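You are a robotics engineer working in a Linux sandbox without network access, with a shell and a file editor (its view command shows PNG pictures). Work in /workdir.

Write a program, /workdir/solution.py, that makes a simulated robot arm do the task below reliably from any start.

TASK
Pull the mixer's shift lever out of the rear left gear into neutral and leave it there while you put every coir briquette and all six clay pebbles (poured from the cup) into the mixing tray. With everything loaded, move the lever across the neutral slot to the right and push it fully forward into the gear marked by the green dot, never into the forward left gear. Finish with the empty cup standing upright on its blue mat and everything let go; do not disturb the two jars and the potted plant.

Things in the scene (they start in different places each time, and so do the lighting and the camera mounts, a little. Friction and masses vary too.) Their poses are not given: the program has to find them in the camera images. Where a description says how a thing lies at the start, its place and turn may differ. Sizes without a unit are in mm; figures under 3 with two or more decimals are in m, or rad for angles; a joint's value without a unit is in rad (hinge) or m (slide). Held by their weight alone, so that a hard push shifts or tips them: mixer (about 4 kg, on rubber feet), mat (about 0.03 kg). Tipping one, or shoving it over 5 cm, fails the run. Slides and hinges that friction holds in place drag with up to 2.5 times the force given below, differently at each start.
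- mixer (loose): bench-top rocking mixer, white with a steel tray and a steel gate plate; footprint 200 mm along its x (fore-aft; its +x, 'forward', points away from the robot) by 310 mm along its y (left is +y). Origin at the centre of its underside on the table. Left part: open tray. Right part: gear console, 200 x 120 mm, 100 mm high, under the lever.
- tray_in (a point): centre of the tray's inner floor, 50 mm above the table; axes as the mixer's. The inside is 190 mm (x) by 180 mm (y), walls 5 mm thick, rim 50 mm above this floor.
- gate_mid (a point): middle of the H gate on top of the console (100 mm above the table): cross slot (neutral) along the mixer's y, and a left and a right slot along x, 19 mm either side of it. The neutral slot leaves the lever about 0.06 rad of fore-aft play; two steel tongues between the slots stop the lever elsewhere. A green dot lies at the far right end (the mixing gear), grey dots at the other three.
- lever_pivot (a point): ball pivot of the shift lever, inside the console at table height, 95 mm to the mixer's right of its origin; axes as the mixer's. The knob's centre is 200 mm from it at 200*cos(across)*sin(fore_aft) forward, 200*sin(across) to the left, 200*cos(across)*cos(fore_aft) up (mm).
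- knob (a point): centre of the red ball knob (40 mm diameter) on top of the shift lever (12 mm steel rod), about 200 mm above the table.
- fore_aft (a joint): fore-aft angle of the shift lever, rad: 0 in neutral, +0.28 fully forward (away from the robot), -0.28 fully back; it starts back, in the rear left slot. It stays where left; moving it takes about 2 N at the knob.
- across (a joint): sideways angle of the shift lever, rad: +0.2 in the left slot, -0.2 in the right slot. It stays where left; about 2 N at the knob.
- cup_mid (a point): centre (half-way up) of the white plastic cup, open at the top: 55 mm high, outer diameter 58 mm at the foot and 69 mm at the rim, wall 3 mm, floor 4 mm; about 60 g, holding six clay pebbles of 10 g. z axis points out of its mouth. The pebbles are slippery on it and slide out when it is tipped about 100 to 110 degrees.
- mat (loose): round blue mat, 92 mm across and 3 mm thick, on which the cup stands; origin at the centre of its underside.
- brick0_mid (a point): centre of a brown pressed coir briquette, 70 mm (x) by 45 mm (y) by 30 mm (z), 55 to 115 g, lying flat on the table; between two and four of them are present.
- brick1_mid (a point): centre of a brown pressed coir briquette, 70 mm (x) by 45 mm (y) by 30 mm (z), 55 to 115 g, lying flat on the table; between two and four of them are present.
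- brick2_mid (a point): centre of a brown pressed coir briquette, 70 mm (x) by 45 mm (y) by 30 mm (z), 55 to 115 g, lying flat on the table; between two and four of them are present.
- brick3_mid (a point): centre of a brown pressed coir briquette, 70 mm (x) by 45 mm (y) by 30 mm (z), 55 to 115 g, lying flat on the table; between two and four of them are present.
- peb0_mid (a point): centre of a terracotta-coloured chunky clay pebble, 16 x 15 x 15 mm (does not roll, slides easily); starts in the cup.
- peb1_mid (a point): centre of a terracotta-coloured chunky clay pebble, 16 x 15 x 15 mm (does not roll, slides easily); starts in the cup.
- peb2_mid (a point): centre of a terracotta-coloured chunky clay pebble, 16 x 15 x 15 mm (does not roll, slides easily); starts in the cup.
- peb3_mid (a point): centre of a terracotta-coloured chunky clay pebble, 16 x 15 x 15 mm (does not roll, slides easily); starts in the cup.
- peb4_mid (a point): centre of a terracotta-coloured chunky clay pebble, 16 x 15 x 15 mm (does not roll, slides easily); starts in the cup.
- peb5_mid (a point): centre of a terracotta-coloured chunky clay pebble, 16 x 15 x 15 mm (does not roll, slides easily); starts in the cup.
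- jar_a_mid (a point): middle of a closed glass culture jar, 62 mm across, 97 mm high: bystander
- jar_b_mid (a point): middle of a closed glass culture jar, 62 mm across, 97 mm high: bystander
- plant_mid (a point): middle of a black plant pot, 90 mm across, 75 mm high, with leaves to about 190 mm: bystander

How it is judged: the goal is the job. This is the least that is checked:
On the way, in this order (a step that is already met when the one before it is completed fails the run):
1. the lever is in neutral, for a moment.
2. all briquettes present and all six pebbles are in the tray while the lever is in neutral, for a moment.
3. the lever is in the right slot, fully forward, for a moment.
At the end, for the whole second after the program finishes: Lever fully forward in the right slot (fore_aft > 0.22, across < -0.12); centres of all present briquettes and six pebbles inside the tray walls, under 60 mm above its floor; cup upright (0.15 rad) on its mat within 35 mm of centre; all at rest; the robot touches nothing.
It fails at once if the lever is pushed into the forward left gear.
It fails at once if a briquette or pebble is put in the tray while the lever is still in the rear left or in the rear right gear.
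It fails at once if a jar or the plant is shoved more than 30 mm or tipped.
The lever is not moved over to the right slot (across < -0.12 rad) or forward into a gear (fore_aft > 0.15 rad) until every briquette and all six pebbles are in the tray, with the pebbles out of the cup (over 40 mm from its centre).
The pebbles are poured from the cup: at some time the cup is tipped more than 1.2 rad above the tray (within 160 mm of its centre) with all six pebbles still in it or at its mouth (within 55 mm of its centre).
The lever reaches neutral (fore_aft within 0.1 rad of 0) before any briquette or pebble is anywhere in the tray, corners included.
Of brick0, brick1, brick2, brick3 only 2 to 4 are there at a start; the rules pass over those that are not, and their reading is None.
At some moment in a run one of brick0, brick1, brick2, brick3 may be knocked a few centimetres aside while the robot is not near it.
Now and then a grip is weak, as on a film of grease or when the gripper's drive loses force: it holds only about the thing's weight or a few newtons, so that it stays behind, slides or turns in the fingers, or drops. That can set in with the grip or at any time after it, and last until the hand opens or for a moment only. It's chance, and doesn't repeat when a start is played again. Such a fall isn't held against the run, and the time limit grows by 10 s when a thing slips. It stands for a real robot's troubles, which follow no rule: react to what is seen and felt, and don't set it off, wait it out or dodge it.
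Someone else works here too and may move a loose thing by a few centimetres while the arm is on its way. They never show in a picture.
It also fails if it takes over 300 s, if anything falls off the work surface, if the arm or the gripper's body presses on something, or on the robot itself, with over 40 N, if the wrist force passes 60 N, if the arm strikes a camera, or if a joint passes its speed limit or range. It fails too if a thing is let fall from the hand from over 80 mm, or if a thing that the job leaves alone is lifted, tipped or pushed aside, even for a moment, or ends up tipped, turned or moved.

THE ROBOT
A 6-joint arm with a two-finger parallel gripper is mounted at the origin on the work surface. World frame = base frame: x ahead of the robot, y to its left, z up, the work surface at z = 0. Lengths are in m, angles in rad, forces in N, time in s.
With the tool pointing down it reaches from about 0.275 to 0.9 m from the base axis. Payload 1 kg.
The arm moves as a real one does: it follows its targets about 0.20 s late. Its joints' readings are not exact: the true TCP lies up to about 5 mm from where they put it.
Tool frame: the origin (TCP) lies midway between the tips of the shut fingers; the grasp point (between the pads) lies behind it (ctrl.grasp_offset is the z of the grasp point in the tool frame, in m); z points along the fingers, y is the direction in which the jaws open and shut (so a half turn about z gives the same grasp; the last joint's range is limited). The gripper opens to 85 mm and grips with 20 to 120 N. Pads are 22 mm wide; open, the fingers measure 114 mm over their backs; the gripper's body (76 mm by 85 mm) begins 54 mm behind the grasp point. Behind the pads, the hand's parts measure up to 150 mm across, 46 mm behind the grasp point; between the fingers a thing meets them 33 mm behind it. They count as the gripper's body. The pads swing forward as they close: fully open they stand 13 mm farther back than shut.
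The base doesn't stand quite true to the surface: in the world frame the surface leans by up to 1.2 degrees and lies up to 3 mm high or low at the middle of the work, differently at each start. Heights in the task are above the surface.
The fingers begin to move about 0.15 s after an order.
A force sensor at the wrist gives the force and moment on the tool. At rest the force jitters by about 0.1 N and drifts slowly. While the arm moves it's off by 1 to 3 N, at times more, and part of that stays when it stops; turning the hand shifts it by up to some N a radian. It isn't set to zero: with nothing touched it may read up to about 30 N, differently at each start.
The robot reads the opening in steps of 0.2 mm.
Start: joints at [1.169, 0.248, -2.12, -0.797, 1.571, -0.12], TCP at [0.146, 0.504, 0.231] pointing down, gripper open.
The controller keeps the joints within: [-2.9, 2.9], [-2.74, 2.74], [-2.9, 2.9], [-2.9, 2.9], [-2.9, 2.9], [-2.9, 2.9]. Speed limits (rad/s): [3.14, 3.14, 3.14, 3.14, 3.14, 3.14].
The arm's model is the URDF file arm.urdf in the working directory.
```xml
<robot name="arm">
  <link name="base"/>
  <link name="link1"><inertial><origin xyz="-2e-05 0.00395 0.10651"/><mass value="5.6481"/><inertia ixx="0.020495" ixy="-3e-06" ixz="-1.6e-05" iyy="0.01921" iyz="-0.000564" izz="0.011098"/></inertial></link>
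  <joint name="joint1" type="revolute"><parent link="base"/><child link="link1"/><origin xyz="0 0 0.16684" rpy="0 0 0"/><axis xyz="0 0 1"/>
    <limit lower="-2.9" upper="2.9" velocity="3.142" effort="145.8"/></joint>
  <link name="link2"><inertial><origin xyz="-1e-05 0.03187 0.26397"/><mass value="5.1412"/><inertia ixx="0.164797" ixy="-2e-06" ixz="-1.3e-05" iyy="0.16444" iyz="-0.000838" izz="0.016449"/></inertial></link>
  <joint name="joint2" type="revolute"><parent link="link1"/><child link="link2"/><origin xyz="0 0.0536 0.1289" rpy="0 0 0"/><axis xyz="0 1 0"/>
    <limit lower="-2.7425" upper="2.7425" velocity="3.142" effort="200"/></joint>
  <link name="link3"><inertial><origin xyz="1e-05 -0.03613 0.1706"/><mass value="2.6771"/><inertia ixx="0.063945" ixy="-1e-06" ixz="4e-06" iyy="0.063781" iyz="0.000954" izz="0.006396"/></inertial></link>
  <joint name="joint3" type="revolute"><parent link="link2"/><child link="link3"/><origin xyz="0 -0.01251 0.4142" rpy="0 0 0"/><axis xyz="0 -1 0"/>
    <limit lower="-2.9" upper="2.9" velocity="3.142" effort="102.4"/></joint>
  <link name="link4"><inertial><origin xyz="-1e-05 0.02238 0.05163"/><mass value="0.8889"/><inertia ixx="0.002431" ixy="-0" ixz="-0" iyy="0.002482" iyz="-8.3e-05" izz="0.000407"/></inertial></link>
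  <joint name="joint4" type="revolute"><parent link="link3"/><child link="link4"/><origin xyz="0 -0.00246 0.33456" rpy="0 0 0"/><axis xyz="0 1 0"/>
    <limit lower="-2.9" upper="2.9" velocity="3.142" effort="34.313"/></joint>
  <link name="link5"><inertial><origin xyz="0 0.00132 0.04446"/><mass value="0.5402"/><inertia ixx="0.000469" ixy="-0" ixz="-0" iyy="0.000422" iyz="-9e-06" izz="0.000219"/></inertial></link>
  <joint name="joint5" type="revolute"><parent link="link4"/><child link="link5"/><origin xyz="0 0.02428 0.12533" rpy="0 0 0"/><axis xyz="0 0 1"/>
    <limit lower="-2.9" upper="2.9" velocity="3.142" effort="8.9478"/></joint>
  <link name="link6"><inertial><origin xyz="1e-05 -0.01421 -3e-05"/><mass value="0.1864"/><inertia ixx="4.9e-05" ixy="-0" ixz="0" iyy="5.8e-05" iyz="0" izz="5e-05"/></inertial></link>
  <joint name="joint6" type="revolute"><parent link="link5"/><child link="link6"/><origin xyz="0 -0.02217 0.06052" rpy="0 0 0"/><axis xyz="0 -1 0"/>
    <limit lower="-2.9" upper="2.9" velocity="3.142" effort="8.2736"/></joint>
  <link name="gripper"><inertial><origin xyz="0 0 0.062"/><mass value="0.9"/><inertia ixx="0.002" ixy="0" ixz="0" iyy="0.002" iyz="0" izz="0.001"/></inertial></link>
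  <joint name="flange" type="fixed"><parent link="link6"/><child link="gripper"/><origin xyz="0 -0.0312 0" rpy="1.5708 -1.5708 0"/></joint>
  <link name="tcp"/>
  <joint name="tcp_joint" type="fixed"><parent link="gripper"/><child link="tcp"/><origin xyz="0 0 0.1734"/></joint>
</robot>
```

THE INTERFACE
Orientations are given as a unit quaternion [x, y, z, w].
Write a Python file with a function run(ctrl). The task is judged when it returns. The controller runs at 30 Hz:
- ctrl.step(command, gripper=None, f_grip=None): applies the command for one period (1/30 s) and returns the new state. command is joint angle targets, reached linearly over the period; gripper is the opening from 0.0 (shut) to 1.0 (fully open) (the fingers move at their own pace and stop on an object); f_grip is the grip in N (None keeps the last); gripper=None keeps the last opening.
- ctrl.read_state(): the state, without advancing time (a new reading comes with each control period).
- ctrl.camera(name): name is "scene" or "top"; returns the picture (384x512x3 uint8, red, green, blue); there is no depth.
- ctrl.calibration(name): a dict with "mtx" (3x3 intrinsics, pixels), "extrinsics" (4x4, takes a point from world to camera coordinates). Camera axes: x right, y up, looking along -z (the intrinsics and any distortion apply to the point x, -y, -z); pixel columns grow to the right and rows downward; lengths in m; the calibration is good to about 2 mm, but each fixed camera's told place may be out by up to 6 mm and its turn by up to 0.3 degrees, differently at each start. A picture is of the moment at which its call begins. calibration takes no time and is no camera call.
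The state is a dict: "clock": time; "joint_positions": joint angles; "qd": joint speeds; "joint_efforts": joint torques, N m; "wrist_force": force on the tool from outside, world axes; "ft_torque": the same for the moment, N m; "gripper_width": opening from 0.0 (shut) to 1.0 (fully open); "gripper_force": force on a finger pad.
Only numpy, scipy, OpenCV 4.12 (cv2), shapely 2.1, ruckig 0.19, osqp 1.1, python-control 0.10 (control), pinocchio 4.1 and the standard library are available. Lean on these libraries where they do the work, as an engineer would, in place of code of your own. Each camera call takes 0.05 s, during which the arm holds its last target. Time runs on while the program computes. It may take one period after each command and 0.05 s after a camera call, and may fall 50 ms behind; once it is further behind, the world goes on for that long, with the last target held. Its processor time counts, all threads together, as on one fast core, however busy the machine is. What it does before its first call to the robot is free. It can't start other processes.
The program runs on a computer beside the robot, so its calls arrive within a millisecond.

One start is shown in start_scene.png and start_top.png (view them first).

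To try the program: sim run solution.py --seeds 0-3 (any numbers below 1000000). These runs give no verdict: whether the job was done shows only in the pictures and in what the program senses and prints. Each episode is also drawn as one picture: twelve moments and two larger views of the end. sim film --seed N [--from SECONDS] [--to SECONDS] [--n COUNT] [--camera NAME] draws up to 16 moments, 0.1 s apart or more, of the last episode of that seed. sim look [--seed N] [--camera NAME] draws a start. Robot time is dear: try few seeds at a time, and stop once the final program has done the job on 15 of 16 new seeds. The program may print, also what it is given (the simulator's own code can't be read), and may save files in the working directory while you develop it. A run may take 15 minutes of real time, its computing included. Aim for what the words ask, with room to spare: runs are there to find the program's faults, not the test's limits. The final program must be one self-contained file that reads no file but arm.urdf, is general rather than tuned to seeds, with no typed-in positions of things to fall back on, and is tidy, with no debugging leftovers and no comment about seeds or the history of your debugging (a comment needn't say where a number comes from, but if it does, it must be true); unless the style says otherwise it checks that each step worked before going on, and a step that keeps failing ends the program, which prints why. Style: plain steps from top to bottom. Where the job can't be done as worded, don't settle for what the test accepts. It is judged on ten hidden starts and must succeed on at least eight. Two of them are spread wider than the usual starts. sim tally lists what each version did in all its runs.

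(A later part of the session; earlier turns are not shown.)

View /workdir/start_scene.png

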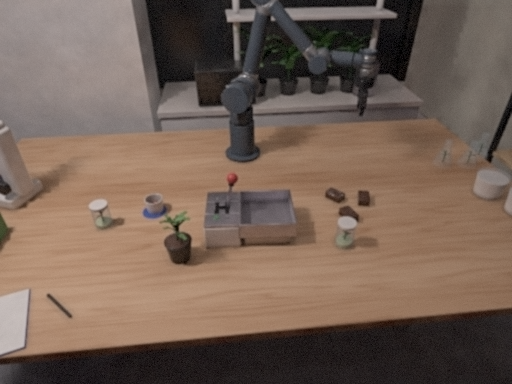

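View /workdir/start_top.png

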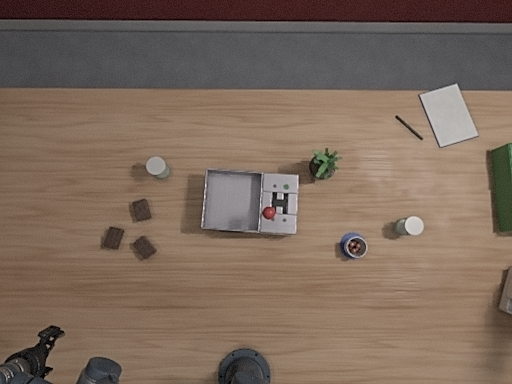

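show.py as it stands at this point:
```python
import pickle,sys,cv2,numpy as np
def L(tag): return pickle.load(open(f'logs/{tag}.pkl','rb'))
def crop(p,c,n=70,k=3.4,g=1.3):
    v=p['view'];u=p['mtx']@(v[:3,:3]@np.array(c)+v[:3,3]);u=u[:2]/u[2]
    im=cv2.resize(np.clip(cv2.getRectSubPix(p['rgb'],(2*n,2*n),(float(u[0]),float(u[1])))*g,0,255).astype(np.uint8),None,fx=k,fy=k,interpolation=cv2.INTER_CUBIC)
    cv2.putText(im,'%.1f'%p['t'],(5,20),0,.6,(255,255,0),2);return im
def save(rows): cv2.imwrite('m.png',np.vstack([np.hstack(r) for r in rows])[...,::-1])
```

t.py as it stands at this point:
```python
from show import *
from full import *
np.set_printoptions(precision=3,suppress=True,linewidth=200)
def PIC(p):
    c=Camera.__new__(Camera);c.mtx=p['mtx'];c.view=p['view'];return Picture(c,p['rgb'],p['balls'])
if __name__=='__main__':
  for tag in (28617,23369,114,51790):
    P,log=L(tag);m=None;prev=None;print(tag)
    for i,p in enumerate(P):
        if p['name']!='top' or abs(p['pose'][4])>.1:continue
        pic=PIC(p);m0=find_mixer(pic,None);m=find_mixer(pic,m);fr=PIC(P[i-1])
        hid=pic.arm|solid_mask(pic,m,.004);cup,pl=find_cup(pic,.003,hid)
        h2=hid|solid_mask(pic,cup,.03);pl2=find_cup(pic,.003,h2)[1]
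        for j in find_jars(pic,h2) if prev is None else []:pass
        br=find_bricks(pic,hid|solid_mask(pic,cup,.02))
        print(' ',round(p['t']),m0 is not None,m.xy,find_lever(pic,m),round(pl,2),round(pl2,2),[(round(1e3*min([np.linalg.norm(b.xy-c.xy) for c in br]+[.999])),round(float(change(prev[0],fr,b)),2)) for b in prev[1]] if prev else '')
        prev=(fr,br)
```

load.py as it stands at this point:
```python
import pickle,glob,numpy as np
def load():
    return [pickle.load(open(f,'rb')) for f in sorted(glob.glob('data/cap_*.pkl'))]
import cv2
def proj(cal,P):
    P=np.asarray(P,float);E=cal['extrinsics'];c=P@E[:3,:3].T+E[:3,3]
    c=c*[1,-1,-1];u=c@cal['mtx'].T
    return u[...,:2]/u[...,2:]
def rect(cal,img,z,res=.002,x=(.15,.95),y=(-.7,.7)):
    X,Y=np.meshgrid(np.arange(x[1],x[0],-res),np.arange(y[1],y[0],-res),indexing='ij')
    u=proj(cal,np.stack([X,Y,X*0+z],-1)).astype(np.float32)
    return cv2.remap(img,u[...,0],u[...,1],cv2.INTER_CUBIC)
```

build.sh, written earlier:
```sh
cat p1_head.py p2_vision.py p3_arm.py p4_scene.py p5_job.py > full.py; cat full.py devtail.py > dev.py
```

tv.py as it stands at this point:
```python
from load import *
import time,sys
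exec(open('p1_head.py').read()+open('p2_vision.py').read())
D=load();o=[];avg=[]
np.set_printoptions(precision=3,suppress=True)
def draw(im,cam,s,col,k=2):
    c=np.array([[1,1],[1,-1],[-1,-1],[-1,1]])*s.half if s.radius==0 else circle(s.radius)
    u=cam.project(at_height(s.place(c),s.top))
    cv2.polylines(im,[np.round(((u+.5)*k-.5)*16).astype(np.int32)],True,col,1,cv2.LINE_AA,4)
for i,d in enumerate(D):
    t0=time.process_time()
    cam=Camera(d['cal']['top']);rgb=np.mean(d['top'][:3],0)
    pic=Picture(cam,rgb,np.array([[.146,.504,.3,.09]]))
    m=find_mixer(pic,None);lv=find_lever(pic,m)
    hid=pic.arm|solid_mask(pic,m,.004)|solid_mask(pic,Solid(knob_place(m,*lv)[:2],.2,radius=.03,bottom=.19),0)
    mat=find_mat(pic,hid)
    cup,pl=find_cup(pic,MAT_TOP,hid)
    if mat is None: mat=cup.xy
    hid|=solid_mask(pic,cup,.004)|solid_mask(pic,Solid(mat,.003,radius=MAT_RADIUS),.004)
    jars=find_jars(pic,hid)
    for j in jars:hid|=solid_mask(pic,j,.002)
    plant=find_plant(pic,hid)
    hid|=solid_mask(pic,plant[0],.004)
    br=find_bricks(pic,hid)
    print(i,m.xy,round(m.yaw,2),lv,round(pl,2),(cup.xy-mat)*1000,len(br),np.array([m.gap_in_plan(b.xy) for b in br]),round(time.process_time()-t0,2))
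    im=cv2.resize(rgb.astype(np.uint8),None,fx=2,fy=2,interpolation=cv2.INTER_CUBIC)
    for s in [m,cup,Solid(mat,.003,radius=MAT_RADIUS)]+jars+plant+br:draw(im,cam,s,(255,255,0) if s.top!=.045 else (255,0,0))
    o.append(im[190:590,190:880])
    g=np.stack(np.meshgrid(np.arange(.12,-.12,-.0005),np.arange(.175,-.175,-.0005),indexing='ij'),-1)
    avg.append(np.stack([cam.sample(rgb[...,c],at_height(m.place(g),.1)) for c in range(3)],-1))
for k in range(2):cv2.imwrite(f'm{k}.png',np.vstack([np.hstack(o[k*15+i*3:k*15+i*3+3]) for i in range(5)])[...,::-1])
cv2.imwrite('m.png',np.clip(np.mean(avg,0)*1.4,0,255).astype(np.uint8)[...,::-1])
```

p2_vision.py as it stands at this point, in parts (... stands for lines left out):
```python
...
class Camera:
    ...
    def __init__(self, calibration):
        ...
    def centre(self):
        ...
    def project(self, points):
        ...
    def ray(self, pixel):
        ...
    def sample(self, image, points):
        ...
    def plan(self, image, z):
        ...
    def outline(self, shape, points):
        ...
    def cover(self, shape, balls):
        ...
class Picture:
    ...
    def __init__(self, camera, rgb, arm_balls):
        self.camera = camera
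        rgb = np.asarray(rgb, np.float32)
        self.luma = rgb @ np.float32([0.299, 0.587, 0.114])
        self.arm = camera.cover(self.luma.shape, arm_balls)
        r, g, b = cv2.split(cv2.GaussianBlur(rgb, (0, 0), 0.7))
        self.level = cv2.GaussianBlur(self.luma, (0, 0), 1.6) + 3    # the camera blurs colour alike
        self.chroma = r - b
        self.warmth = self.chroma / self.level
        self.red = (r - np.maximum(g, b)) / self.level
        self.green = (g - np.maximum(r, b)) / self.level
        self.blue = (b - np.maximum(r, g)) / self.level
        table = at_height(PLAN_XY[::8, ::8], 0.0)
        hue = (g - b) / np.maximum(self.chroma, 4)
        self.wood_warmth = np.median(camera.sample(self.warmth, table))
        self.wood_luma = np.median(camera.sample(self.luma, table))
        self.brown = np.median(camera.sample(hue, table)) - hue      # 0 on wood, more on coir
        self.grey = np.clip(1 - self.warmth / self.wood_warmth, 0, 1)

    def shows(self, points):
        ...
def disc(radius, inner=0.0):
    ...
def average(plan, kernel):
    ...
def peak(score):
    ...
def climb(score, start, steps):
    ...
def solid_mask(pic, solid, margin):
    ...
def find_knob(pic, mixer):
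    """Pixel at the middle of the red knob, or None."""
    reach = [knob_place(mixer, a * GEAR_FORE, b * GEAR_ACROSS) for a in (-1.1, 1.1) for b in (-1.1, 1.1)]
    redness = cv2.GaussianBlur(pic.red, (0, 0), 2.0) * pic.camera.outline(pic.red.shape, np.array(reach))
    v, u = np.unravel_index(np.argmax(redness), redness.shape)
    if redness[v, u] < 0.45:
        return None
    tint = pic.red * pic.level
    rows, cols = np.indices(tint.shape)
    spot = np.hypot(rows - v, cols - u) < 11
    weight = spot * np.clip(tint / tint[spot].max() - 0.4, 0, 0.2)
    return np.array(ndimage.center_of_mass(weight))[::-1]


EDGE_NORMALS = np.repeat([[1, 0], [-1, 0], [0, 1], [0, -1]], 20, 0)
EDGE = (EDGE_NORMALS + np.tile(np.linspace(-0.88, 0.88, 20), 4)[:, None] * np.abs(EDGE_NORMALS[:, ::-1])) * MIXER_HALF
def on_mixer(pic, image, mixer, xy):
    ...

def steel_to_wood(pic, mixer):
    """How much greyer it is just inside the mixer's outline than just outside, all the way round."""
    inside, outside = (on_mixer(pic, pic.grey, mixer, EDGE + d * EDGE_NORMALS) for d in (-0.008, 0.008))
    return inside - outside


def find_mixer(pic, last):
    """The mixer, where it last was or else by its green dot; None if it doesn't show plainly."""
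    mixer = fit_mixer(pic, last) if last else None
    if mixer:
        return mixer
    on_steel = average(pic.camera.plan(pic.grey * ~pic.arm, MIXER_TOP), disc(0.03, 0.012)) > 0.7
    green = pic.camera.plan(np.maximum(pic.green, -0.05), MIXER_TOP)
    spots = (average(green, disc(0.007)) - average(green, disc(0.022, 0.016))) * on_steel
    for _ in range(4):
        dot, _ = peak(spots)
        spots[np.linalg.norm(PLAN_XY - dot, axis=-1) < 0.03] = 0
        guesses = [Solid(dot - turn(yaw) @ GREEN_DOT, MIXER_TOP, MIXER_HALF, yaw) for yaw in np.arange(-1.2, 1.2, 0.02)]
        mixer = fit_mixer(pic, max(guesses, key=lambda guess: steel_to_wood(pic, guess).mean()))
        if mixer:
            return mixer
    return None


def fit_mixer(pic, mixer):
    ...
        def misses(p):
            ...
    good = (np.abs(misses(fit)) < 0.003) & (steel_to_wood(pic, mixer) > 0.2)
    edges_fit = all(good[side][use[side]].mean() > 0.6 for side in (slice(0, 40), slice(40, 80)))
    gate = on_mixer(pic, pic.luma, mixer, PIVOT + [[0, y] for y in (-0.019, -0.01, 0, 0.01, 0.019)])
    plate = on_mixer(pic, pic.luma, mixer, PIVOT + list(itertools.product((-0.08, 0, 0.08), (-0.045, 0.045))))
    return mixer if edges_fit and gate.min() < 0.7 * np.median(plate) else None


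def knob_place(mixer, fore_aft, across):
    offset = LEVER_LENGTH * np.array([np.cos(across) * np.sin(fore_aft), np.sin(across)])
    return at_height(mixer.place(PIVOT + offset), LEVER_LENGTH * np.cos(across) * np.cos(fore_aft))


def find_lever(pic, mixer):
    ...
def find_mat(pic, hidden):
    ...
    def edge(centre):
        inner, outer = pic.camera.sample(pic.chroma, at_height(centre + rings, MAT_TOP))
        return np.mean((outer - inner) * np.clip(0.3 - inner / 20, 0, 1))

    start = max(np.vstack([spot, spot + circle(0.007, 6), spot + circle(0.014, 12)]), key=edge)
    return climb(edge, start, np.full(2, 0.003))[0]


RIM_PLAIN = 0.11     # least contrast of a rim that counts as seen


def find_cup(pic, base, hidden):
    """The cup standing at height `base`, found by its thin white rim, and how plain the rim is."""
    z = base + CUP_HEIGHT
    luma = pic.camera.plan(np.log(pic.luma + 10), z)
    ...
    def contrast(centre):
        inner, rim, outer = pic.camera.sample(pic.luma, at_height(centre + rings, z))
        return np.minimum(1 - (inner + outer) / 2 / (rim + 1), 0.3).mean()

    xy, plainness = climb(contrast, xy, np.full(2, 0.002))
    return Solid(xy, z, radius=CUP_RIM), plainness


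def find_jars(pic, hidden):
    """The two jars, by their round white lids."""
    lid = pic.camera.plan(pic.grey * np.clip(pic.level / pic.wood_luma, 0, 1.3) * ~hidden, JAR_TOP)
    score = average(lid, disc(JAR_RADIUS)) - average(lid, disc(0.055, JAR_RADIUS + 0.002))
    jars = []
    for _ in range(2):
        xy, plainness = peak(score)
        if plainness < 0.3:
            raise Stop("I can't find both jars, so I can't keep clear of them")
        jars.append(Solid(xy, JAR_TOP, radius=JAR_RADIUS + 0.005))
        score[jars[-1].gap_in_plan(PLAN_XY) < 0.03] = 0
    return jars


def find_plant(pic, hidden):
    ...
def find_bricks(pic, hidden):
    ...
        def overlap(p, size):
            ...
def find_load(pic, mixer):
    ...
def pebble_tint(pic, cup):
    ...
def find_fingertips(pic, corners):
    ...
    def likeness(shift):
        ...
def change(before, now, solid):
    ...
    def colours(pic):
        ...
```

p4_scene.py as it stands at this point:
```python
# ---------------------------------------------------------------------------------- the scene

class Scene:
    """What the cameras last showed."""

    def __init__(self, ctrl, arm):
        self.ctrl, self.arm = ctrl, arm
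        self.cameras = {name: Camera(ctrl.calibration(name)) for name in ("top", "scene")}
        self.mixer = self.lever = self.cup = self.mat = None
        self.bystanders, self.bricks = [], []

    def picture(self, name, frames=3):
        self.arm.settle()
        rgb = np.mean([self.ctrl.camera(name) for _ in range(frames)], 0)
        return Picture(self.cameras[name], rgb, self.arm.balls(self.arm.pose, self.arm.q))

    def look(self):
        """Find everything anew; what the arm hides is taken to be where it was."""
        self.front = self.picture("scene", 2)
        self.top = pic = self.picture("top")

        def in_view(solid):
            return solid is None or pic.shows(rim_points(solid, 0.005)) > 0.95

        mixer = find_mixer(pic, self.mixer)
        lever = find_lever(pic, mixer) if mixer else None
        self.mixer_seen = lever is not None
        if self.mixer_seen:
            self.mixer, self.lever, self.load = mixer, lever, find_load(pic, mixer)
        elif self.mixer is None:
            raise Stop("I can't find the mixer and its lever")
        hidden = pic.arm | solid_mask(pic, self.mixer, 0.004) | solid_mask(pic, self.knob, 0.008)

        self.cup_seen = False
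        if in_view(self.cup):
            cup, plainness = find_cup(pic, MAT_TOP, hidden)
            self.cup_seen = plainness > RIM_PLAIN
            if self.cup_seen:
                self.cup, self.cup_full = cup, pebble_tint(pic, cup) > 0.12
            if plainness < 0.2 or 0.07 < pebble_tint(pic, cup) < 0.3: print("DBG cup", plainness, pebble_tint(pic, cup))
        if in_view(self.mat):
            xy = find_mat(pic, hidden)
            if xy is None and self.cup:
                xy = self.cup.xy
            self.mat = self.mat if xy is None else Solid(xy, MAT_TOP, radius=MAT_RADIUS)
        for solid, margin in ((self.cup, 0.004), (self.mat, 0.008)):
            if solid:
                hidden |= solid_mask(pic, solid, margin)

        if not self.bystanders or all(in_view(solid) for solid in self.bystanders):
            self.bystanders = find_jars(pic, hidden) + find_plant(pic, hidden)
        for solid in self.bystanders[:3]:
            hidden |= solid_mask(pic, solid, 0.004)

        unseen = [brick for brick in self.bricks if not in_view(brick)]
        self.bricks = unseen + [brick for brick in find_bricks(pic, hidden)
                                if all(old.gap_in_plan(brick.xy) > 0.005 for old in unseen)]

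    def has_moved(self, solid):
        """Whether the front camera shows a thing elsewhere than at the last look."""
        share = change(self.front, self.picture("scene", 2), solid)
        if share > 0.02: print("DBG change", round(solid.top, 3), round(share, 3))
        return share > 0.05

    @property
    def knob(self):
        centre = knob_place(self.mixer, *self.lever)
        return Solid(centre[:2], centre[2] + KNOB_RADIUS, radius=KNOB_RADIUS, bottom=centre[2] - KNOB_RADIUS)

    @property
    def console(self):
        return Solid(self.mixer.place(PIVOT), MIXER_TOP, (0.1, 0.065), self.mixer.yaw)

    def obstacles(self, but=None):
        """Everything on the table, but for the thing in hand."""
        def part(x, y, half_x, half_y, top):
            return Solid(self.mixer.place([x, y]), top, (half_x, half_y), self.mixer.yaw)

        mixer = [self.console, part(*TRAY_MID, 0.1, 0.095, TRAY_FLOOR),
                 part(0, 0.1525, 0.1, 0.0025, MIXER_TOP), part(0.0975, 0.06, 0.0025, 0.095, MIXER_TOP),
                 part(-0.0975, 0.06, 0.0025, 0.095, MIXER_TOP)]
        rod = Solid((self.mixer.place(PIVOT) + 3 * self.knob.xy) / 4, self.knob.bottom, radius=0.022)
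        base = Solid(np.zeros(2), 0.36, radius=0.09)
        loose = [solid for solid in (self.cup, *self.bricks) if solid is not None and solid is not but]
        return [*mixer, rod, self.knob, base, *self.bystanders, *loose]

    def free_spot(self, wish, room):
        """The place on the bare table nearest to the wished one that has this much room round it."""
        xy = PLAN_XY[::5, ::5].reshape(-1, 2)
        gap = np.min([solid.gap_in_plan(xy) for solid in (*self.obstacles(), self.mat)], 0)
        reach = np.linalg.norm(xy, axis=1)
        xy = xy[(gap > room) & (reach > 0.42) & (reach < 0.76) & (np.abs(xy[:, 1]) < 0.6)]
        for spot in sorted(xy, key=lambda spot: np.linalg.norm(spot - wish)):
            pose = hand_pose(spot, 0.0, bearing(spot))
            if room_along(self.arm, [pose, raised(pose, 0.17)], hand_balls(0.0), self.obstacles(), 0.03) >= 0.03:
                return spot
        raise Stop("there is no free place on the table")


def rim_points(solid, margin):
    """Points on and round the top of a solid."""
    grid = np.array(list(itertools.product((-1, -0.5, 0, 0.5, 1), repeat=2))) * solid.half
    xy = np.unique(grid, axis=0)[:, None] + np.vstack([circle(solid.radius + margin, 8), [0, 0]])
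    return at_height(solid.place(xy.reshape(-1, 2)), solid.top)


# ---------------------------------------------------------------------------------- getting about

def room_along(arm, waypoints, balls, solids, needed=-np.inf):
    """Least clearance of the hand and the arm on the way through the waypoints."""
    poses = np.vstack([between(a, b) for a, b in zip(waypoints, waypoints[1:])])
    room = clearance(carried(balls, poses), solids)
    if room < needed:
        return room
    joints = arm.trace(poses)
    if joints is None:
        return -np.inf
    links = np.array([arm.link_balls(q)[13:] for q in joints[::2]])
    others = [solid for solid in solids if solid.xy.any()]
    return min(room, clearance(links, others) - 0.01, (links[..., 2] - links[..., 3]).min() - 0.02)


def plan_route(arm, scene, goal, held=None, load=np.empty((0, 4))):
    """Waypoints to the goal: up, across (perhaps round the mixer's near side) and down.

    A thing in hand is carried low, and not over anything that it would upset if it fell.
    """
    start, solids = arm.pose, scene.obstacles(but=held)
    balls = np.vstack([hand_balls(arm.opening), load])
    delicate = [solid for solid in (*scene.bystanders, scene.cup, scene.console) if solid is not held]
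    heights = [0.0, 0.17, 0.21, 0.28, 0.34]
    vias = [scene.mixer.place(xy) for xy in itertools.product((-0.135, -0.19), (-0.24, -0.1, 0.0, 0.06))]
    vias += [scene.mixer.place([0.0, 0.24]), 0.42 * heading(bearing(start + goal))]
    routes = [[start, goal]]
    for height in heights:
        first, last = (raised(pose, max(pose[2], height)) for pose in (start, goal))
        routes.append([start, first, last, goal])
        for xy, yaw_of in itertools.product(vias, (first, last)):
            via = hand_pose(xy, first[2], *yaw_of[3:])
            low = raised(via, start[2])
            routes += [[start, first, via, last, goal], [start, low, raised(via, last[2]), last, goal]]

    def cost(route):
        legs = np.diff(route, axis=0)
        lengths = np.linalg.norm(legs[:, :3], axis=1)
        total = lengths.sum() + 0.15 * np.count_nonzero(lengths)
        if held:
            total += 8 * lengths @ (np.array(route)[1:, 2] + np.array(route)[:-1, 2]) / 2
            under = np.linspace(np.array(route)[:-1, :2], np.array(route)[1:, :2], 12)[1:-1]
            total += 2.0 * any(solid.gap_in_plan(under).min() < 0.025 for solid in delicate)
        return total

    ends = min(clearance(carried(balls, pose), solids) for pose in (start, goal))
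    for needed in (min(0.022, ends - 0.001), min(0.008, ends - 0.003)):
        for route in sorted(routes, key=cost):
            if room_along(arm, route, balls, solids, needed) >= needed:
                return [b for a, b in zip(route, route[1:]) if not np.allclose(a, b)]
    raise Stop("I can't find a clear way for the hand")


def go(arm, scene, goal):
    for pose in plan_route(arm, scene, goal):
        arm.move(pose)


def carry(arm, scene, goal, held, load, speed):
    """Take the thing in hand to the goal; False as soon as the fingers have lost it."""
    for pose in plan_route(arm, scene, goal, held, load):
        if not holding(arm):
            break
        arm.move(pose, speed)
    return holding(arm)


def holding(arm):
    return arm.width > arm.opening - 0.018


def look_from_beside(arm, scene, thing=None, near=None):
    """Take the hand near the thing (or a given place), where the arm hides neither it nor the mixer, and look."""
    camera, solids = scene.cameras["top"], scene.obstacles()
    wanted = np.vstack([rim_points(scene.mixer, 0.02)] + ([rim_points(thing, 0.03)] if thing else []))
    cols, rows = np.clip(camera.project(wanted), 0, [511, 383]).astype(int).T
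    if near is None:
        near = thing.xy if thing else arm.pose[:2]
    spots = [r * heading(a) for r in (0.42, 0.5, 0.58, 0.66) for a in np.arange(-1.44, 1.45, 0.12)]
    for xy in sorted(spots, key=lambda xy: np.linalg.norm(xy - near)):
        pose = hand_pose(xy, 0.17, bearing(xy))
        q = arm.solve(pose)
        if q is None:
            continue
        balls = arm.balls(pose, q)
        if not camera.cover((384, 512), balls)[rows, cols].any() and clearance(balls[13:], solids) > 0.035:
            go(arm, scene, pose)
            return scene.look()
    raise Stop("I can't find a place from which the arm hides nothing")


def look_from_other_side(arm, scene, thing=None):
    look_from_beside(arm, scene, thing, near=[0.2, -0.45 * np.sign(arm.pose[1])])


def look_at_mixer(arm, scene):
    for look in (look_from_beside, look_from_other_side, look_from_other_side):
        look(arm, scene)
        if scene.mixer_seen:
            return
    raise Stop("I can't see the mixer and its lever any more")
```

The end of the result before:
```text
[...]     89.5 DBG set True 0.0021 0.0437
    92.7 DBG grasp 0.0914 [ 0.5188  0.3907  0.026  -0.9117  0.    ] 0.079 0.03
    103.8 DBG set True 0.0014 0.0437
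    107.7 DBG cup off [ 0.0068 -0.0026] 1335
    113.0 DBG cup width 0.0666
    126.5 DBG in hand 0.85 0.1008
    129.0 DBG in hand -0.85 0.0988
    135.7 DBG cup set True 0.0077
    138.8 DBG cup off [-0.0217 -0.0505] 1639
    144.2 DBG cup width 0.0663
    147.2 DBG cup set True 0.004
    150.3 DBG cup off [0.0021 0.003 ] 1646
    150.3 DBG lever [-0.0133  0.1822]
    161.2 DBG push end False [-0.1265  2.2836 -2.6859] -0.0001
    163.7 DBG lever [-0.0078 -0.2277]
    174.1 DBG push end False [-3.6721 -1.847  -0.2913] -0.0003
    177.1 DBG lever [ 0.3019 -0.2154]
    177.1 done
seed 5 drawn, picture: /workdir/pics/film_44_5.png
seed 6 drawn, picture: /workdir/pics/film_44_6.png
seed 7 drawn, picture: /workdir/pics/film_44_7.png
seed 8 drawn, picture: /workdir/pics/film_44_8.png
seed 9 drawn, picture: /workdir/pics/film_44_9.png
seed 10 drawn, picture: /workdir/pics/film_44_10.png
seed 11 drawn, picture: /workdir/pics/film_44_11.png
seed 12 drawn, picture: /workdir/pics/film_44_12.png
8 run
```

```bash
cd /workdir; python - <<'E'
from show import *
np.set_printoptions(precision=2,suppress=True,linewidth=200)
rows=[[],[]]
for tag in (22955,59692,37457,14266,13526,32134):
    P,log=L(tag);T=[p for p in P if p['name']=='top'];H=[p for p in T if abs(abs(p['pose'][4])-.85)<.01];c=H[0]['pose'][:3]
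    rows[0].append(crop(H[1],c,30,5));rows[1].append(crop(H[-1],c,30,5))
save(rows)
for tag,a,b in((1732,26.6,28),(37457,26.8,29)):
    P,log=L(tag);i=(log[:,0]>a)&(log[:,0]<b);print((log[i][:,:4]-[0,*log[i][0,1:4]])[::2].T)
E
```

View /workdir/m.png

```text
[[26.62 26.69 26.76 26.82 26.89 26.96 27.02 27.09 27.16 27.23 27.29 27.36 27.43 27.49 27.56 27.62 27.69 27.76 27.82 27.89 27.96]
 [ 0.   -0.05 -0.05 -0.04 -0.08  0.03  0.02  0.04 -0.05  0.02 -0.4  -0.01 -5.54 -5.84 -5.97 -6.51 -6.49 -5.53 -3.21 -2.08  0.27]
 [ 0.   -0.03 -0.06 -0.08  0.04  0.04 -0.01  0.04 -0.13  0.2   0.04  0.49  1.37  1.27  1.35  1.41  1.38  1.59  0.68  0.18  0.15]
 [ 0.   -0.16 -0.05  0.03  0.05 -0.03  0.   -0.09  0.13  0.2  -0.43 -0.19  3.86  4.96  5.66  6.66  7.87  7.45  3.02  1.46  0.06]]
[[26.82 26.88 26.95 27.02 27.08 27.15 27.22 27.28 27.35 27.42 27.48 27.55 27.62 27.68 27.75 27.82 27.88 27.95 28.02 28.08 28.15 28.22 28.28 28.35 28.42 28.48 28.55 28.62 28.68 28.75 28.82 28.88
  28.95]
 [ 0.   -0.24 -0.11 -0.12 -0.11 -0.02 -0.08 -0.05 -0.03 -0.03 -0.1  -0.08 -0.11 -0.08 -0.11  0.11 -0.18  4.2   4.85  3.85 -0.35 -0.48 -0.38 -0.05 -0.73 -5.53 -6.07 -5.47 -5.79 -5.8  -5.76 -5.29
  -5.24]
 [ 0.   -0.33 -0.49 -0.35 -0.72 -0.5  -0.55 -0.53 -0.38 -0.42 -0.45 -0.48 -0.46 -0.4  -0.41 -0.44 -0.47  0.73 -2.5  -2.54 -0.31 -1.05 -0.4  -0.52 -0.09 -0.41 -0.41 -0.67 -0.67 -1.14 -0.77 -1.01
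  -0.99]
 [ 0.    0.25 -0.12 -0.14  0.03  0.03 -0.11  0.07 -0.05 -0.06 -0.05  0.05 -0.02  0.02 -0.    0.06  0.18 -5.02 -7.41 -4.27  0.29 -0.05 -0.36 -0.29  0.07  3.9   5.17  5.13  4.76  4.79  4.76  4.71
   4.83]]
```

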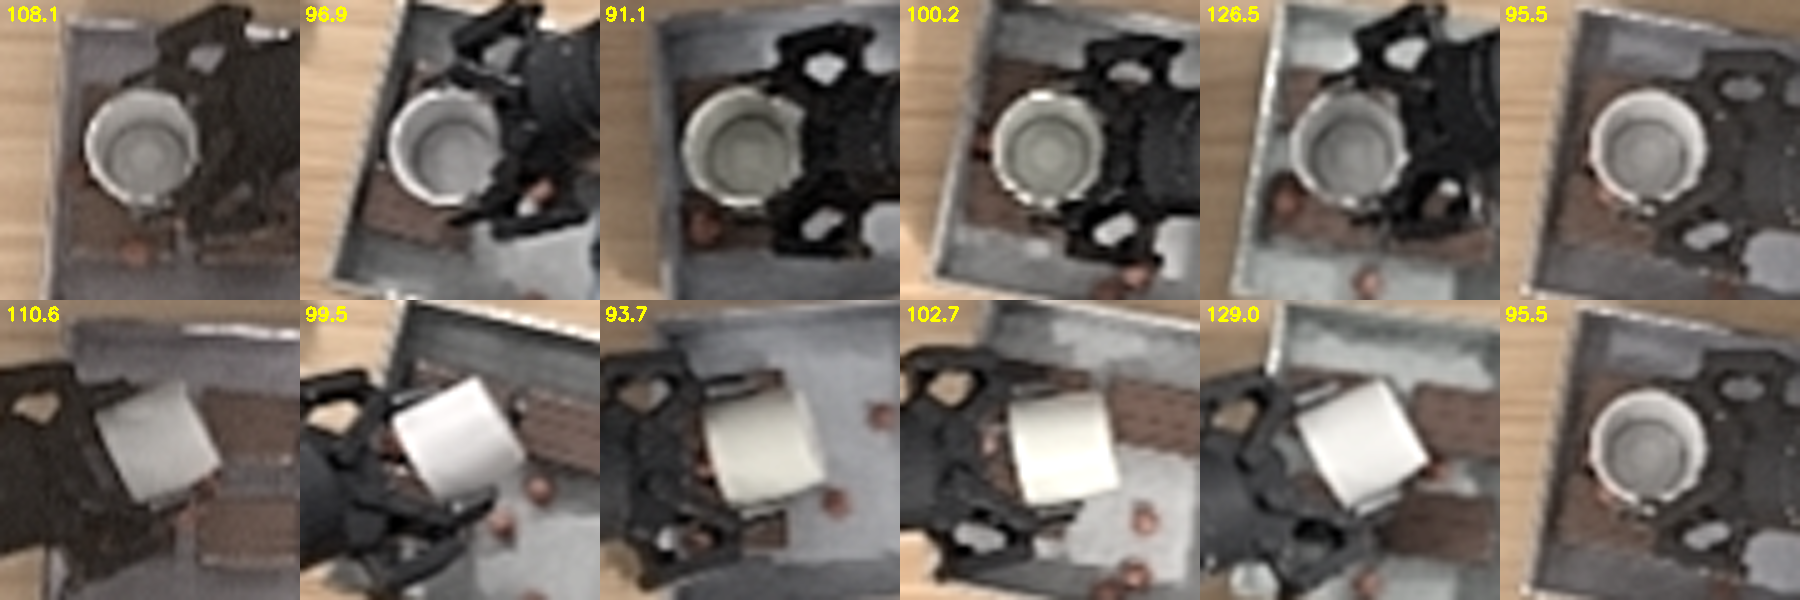

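```bash
cd /workdir; cat > t2.py <<'E'
from t import *
rows=[[],[]]
for tag,t in ((1732,95.3),(22955,130.6),(22955,119),(14266,112.9),(28617,79),(28617,63.5)):
    P,log=L(tag);p=min([p for p in P if p['name']=='top'],key=lambda p:abs(p['t']-t));pic=PIC(p);m=find_mixer(pic,None)
    cup,pl=find_cup(pic,.003,pic.arm|solid_mask(pic,m,.004));print(pl);rows[0].append(crop(p,[*cup.xy,.05],30,5))
for tag,t in ((37457,126.5),(14266,143.8),(13526,163.7),(14266,35.7),(1732,109.1),(24495,102.8)):
    P,log=L(tag);p=min([p for p in P if p['name']=='top'],key=lambda p:abs(p['t']-t));pic=PIC(p);m=find_mixer(pic,None)
    c=at_height(m.place(PIVOT),.1);im=crop(p,c,30,5);u0=pic.camera.project(c)
    f=lambda u:tuple(np.round((u-u0)*5+149.5).astype(int))
    cv2.circle(im,f(find_knob(pic,m)),33,(255,255,0),1)
    for q in ([0,0],[.035,.0265],[-.035,.0265],[.035,-.0265],[-.035,-.0265],[0,-.06],[.05,-.06],[-.05,-.06]):cv2.circle(im,f(pic.camera.project(at_height(m.place(PIVOT+q),.1))),2,(0,255,255),-1)
    rows[1].append(im)
save(rows)
E
python t2.py
```

View /workdir/m.png

```text
0.12818296253681183
0.14854733645915985
0.18849734961986542
0.0990450382232666
0.1471015214920044
0.14632998406887054
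```

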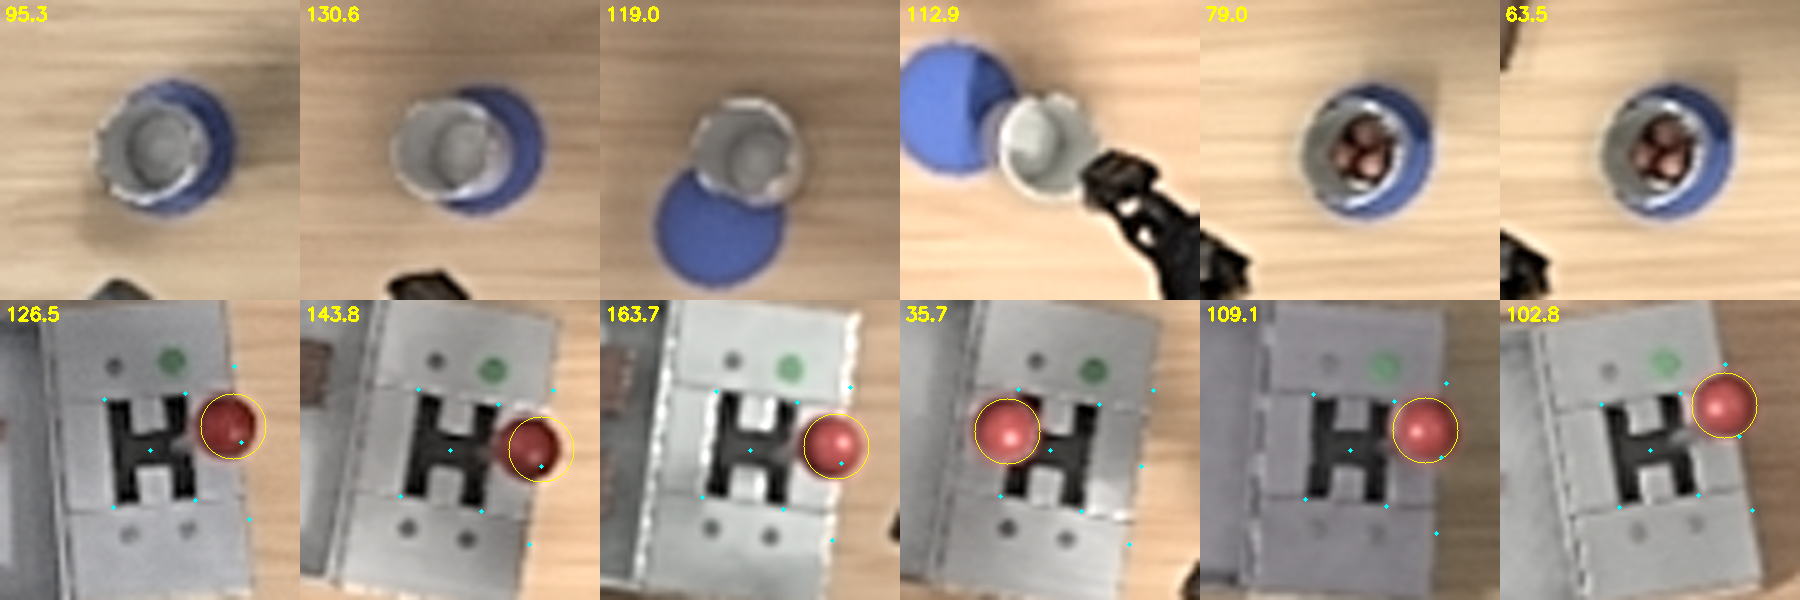

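```bash
cd /workdir; python - <<'E'
s=open('p2_vision.py').read()
s=s.replace("""        self.brown = np.median(camera.sample(hue, table)) - hue      # 0 on wood, more on coir
""","""        wood_hue = np.median(camera.sample(hue, table))
        self.brown = wood_hue - hue                                  # 0 on wood, more on coir
        self.tint = wood_hue * self.chroma - (g - b)                 # the same, but 0 on grey too
""")
s=s.replace("""    tint = pic.red * pic.level
    rows, cols = np.indices(tint.shape)""","""    rows, cols = np.indices(redness.shape)""").replace("np.clip(tint / tint[spot].max() - 0.4, 0, 0.2)","np.clip(pic.tint / pic.tint[spot].max() - 0.25, 0, 0.25)")
s=s.replace("""        self.grey = np.clip(1 - self.warmth / self.wood_warmth, 0, 1)
""","""        self.grey = np.clip(1 - self.warmth / self.wood_warmth, 0, 1)
        self.white = self.grey * np.clip(1 - (np.maximum(self.blue, self.green) - 0.03) / 0.08, 0, 1)
""")
a=s.index("def find_mixer(");b=s.index("def knob_place")
s=s[:a]+'''def find_mixer(pic):
    """The mixer, by its green dot, its outer edges and its dark gate; None unless they all agree."""
    on_steel = average(pic.camera.plan(pic.grey * ~pic.arm, MIXER_TOP), disc(0.03, 0.012)) > 0.7
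    green = pic.camera.plan(np.maximum(pic.green, -0.05), MIXER_TOP)
    spots = (average(green, disc(0.007)) - average(green, disc(0.022, 0.016))) * on_steel
    for _ in range(4):
        dot, _ = peak(spots)
        spots[np.linalg.norm(PLAN_XY - dot, axis=-1) < 0.03] = 0
        mixer = fit_mixer(pic, [Solid(dot - turn(yaw) @ GREEN_DOT, MIXER_TOP, MIXER_HALF, yaw)
                                for yaw in np.arange(-1.2, 1.2, 0.02)])
        if mixer:
            gate = on_mixer(pic, pic.luma, mixer, PIVOT + [[0, y] for y in (-0.019, 0, 0.019)])
            plate = on_mixer(pic, pic.luma, mixer, PIVOT + circle(0.05, 12))
            if gate.min() < 0.7 * np.median(plate):
                return mixer
    return None


def follow_mixer(pic, last):
    """The mixer, which may have been shifted a little, from those of its edges that the arm doesn't hide."""
    shifts = itertools.product(np.arange(-0.048, 0.049, 0.008), repeat=2)
    return fit_mixer(pic, [Solid(last.xy + shift, MIXER_TOP, MIXER_HALF, last.yaw) for shift in shifts])


def fit_mixer(pic, guesses):
    """Fit the best of the guesses to the mixer's outer edges; None unless they fit."""
    mixer = max(guesses, key=lambda guess: steel_to_wood(pic, guess).sum())
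    lines = EDGE[:, None] + EDGE_NORMALS[:, None] * np.arange(-0.012, 0.0121, 0.0005)[:, None]
    for _ in range(2):
        rise = ndimage.gaussian_filter1d(on_mixer(pic, pic.chroma, mixer, lines), 4, axis=1, order=1)
        found = mixer.place(lines[np.arange(len(EDGE)), rise.argmax(1)])
        wall_shows = ((mixer.local(pic.camera.centre[:2]) - EDGE) * EDGE_NORMALS).sum(1) > 0
        use = ~on_mixer(pic, pic.arm.view(np.uint8), mixer, lines).any(1) & ~wall_shows
        if min(use[:40].sum(), use[40:].sum()) < 6:
            return None

        def misses(p):
            return (((found - p[:2]) @ turn(p[2]) - EDGE) * EDGE_NORMALS).sum(1)

        fit = least_squares(lambda p: misses(p)[use], [*mixer.xy, mixer.yaw], loss="cauchy", f_scale=0.0015).x
        mixer = Solid(fit[:2], MIXER_TOP, MIXER_HALF, fit[2])
    good = (np.abs(misses(fit)) < 0.003) & (steel_to_wood(pic, mixer) > 0.2)
    return mixer if all(good[side][use[side]].mean() > 0.6 for side in (slice(0, 40), slice(40, 80))) else None


'''+s[b:]
s=s.replace("""    inside, outside = (on_mixer(pic, pic.grey, mixer, EDGE + d * EDGE_NORMALS) for d in (-0.008, 0.008))
    return inside - outside""","""    pairs = np.array([EDGE - 0.008 * EDGE_NORMALS, EDGE + 0.008 * EDGE_NORMALS])
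    inside, outside = on_mixer(pic, pic.grey, mixer, pairs)
    return (inside - outside) * ~on_mixer(pic, pic.arm.view(np.uint8), mixer, pairs).any(0)""")
a=s.index("RIM_PLAIN = ");b=s.index("def find_jars")
s=s[:a]+'''RIM_PLAIN = 0.07     # least contrast of a rim that counts as seen


def fit_rim(pic, near, z):
    """The cup's level rim at height z within 15 mm of a place: its centre, and its contrast."""
    rings = np.array([circle(r, 48) for r in (0.027, 0.033, 0.039)])

    def contrast(centre):
        inner, rim, outer = pic.camera.sample(pic.luma, at_height(centre + rings, z)) + 1
        return np.mean(0.6 * np.clip(1 - inner / rim, -0.1, 0.25) + 0.4 * np.clip(1 - outer / rim, -0.1, 0.25))

    start = max(near + np.array(list(itertools.product(np.arange(-0.015, 0.016, 0.003), repeat=2))), key=contrast)
    return climb(contrast, start, np.full(2, 0.001))


def find_cup(pic, hidden):
    """The cup standing on the table or its mat, by its white wall and thin rim; None if there is none."""
    z = MAT_TOP + CUP_HEIGHT
    white = pic.camera.plan(pic.white * ~hidden, z) * (np.linalg.norm(PLAN_XY, axis=-1) < 0.9)
    wall = average(white, disc(0.034, 0.024)) - 0.5 * average(white, disc(0.06, 0.045))
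    fits = []
    for _ in range(4):
        near, whiteness = peak(wall)
        wall[np.linalg.norm(PLAN_XY - near, axis=-1) < 0.05] = 0
        if whiteness > 0.3:
            fits.append(fit_rim(pic, near, z))
    print("DBG rims", [round(float(f[1]), 2) for f in fits]) if not fits or max(f[1] for f in fits) < 0.12 else 0
    xy, contrast = max(fits, key=lambda fit: fit[1], default=(None, 0.0))
    return Solid(xy, z, radius=CUP_RIM) if contrast > RIM_PLAIN else None


'''+s[b:]
open('p2_vision.py','w').write(s)

s=open('p4_scene.py').read()
s=s.replace("mixer = find_mixer(pic, self.mixer)","mixer = (self.mixer and follow_mixer(pic, self.mixer)) or find_mixer(pic)")
a=s.index("        self.cup_seen = False");b=s.index("        if in_view(self.mat)")
s=s[:a]+'''        for solid in self.bystanders[:3]:
            hidden |= solid_mask(pic, solid, 0.004)

        cup = find_cup(pic, hidden)
        self.cup_seen = cup is not None and in_view(cup)
        if self.cup_seen:
            self.cup, self.cup_full = cup, pebble_tint(pic, cup) > 0.14
        elif self.cup is None:
            raise Stop("I can't find the cup")
'''+s[b:]
a=s.index("        if not self.bystanders or all");b=s.index("        unseen = ")
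s=s[:a]+'''        if not self.bystanders:
            self.bystanders = find_jars(pic, hidden) + find_plant(pic, hidden)
            for solid in self.bystanders[:3]:
                hidden |= solid_mask(pic, solid, 0.004)

'''+s[b:]
s=s.replace("""    @property
    def knob(self):""","""    def mixer_has_moved(self):
        \"\"\"A quick look from above that brings the mixer's place up to date.\"\"\"
        mixer = follow_mixer(self.picture("top", 2), self.mixer)
        print("DBG follow", mixer and (mixer.xy - self.mixer.xy)) if mixer is None or np.linalg.norm(mixer.xy - self.mixer.xy) > 0.002 else 0
        if mixer is None or np.linalg.norm(mixer.xy - self.mixer.xy) < 0.005:
            return False
        print("the mixer has been moved")
        self.mixer = mixer
        return True

    @property
    def knob(self):""")
open('p4_scene.py','w').write(s)
E
sh build.sh; cat > t2.py <<'E'
from t import *
from load import load
import glob,full
full.print=lambda *a:None
for d in load():
    pic=Picture(Camera(d['cal']['top']),np.mean(d['top'][:3],0),np.array([[.146,.504,.3,.09]]));m=find_mixer(pic)
    hid=pic.arm|solid_mask(pic,m,.004);c=find_cup(pic,hid);J=find_jars(pic,hid|solid_mask(pic,c,.02))
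    print(round(fit_rim(pic,c.xy,.058)[1],2),[round(float(fit_rim(pic,(j.xy-[.4,0])*1.033+[.4,0],.058)[1]),2) for j in J],round(float(pebble_tint(pic,c)),2),end=' | ')
for f in glob.glob('logs/*.pkl'):
    P,log=pickle.load(open(f,'rb'));m=None;print('\n',f);lv=[];pl=[];fo=[];ih=[]
    for p in P:
        if p['name']!='top' or abs(p['pose'][4]-.9)<.01:continue
        pic=PIC(p)
        if abs(p['pose'][4])>.1:
            ih.append((round(float(p['pose'][4]),1),round(float(fit_rim(pic,p['pose'][:2],p['pose'][2]+.017)[1]),2)))
            m2=follow_mixer(pic,m);fo.append(m2 and round(1e3*np.linalg.norm(m2.xy-m.xy)));continue
        m=(m and follow_mixer(pic,m)) or find_mixer(pic);lv.append(find_lever(pic,m));c=find_cup(pic,pic.arm|solid_mask(pic,m,.004))
        pl.append(c and (round(float(fit_rim(pic,c.xy,.058)[1]),2),round(float(pebble_tint(pic,c)),2)))
    print(lv[3],lv[-2],lv[-1],pl,ih,fo)
E
python t2.py
```

```text
0.18 [0.02, 0.03] 0.4 | 0.22 [0.03, 0.03] 0.5 | 0.22 [0.03, 0.03] 0.53 | 0.22 [0.03, 0.02] 0.47 | 0.23 [0.02, 0.02] 0.53 | 0.24 [0.03, 0.03] 0.45 | 0.22 [0.03, 0.02] 0.42 | 0.21 [0.03, 0.03] 0.58 | 0.24 [0.03, 0.02] 0.5 | 0.24 [0.03, 0.03] 0.52 | 0.22 [0.03, 0.03] 0.42 | 0.22 [0.02, 0.03] 0.47 | 0.24 [0.03, 0.05] 0.48 | 0.24 [0.03, 0.03] 0.41 | 0.24 [0.04, 0.04] 0.53 | 0.21 [0.03, 0.03] 0.54 | 0.24 [0.05, 0.03] 0.33 | 0.23 [0.03, 0.02] 0.38 | 0.21 [0.03, 0.03] 0.48 | 0.21 [0.02, 0.02] 0.48 | 0.25 [0.03, 0.04] 0.38 | 0.24 [0.02, 0.04] 0.51 | 0.22 [0.02, 0.03] 0.42 | 0.22 [0.04, 0.04] 0.5 | 0.22 [0.03, 0.03] 0.36 | 0.25 [0.04, 0.03] 0.36 | 0.21 [0.03, 0.02] 0.49 | 0.23 [0.04, 0.05] 0.51 | 0.25 [0.04, 0.04] 0.48 | 0.23 [0.02, 0.03] 0.47 | 
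 logs/37457.pkl
[-0.     0.187] [-0.001 -0.205] [ 0.297 -0.193] [(0.2, 0.57), (0.21, 0.55), (0.17, 0.57), (0.2, 0.55), (0.2, 0.56), None, (0.2, 0.56), (0.21, 0.04), (0.18, 0.02), (0.2, 0.02), (0.2, 0.03)] [(0.8, 0.19), (0.8, 0.19), (-0.9, 0.06)] [1, 1, 1]

 logs/59692.pkl
[0.001 0.195] [ 0.004 -0.195] [ 0.305 -0.196] [(0.24, 0.53), (0.24, 0.52), (0.23, 0.54), (0.24, 0.52), (0.24, 0.51), (0.24, 0.52), (0.24, 0.52), (0.21, 0.04), (0.21, 0.03), (0.17, 0.03), (0.19, 0.03)] [(0.9, 0.16), (0.8, 0.17), (-0.8, 0.08)] [None, None, 0]

 logs/114.pkl
[0.01  0.203] [ 0.31  -0.191] [ 0.31  -0.191] [(0.22, 0.48), (0.22, 0.48), (0.22, 0.47), (0.22, 0.47), (0.22, 0.47), (0.22, 0.48), (0.22, 0.46), (0.22, 0.47), (0.2, 0.02), (0.2, 0.02), (0.2, 0.02), (0.2, 0.02), (0.2, 0.02)] [(0.8, 0.22), (0.8, 0.17)] [1, 0]

 logs/23369.pkl
[0.004 0.194] [ 0.007 -0.197] [ 0.301 -0.195] [(0.22, 0.52), (0.22, 0.52), (0.22, 0.52), (0.22, 0.51), (0.22, 0.51), (0.22, 0.52), (0.21, 0.53), (0.2, 0.03), (0.09, 0.02), None] [(0.8, 0.21), (0.8, 0.16)] [None, None]

 logs/22955.pkl
[-0.006  0.198] [ 0.007 -0.182] [ 0.3   -0.183] [(0.22, 0.43), (0.22, 0.41), (0.22, 0.41), (0.22, 0.41), None, (0.17, 0.39), (0.21, 0.41), (0.16, 0.39), (0.16, 0.06), (0.13, 0.04), (0.18, 0.04), (0.18, 0.05)] [(0.8, 0.13), (0.8, 0.13), (-0.8, 0.07)] [None, None, 1]

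 logs/28617.pkl
[-0.009  0.202] [ 0.291 -0.188] [ 0.291 -0.188] [(0.18, 0.41), (0.22, 0.41), (0.22, 0.42), (0.22, 0.41), None, (0.15, 0.49), (0.22, 0.43), (0.15, 0.5), (0.18, -0.01), (0.19, -0.01), (0.19, -0.01), (0.19, -0.01), (0.19, -0.01)] [(0.8, 0.21), (0.8, 0.15)] [1, 1]

 logs/24495.pkl
[0.003 0.184] [ 0.015 -0.187] [ 0.298 -0.19 ] [(0.24, 0.49), (0.23, 0.49), (0.23, 0.49), (0.23, 0.49), (0.23, 0.49), (0.23, 0.48), (0.2, 0.05), (0.22, 0.05), (0.22, 0.05)] [(0.8, 0.19), (0.8, 0.2)] [1, 1]

 logs/13526.pkl
[-0.004  0.171] [-0.008 -0.216] [ 0.299 -0.205] [(0.24, 0.48), (0.24, 0.49), None, (0.24, 0.48), (0.24, 0.48), (0.24, 0.47), (0.21, 0.46), (0.24, 0.48), (0.24, 0.48), (0.2, 0.03), (0.21, 0.02), None, None] [(0.8, 0.14), (0.8, 0.14), (-0.8, 0.08)] [None, None, 0]

 logs/14266.pkl
[-0.008  0.167] [ 0.011 -0.194] [ 0.285 -0.203] [(0.22, 0.46), (0.2, 0.46), None, (0.22, 0.46), (0.22, 0.46), (0.22, 0.47), (0.21, 0.46), (0.13, 0.04), (0.18, 0.03), (0.18, 0.01), None, None] [(0.8, 0.14), (0.8, 0.14), (-0.8, 0.08)] [1, 1, 1]

 logs/1732.pkl
[-0.003  0.202] [-0.001 -0.194] [ 0.289 -0.195] [(0.24, 0.46), (0.24, 0.46), (0.24, 0.47), (0.24, 0.46), (0.25, 0.46), (0.23, 0.47), (0.2, 0.49), (0.11, 0.02), (0.21, 0.02), (0.21, 0.02)] [(0.8, 0.2), (0.8, 0.2)] [None, None]

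 logs/32134.pkl
[-0.011  0.189] [-0.006 -0.197] [ 0.29  -0.196] [(0.22, 0.42), (0.22, 0.42), (0.22, 0.42), (0.22, 0.42), (0.22, 0.42), (0.17, 0.4), (0.22, 0.43), (0.18, 0.05), (0.19, 0.05), (0.19, 0.05)] [(0.8, 0.18), (0.8, 0.18)] [1, 1]

 logs/51790.pkl
[-0.015  0.178] [-0.007 -0.196] [ 0.29  -0.201] [(0.23, 0.53), (0.23, 0.53), (0.23, 0.53), (0.23, 0.52), (0.23, 0.52), (0.23, 0.53), (0.16, 0.57), (0.22, 0.53), (0.18, 0.03), (0.07, 0.1), (0.07, 0.09)] [(0.8, 0.14), (0.9, 0.12)] [None, None]
```

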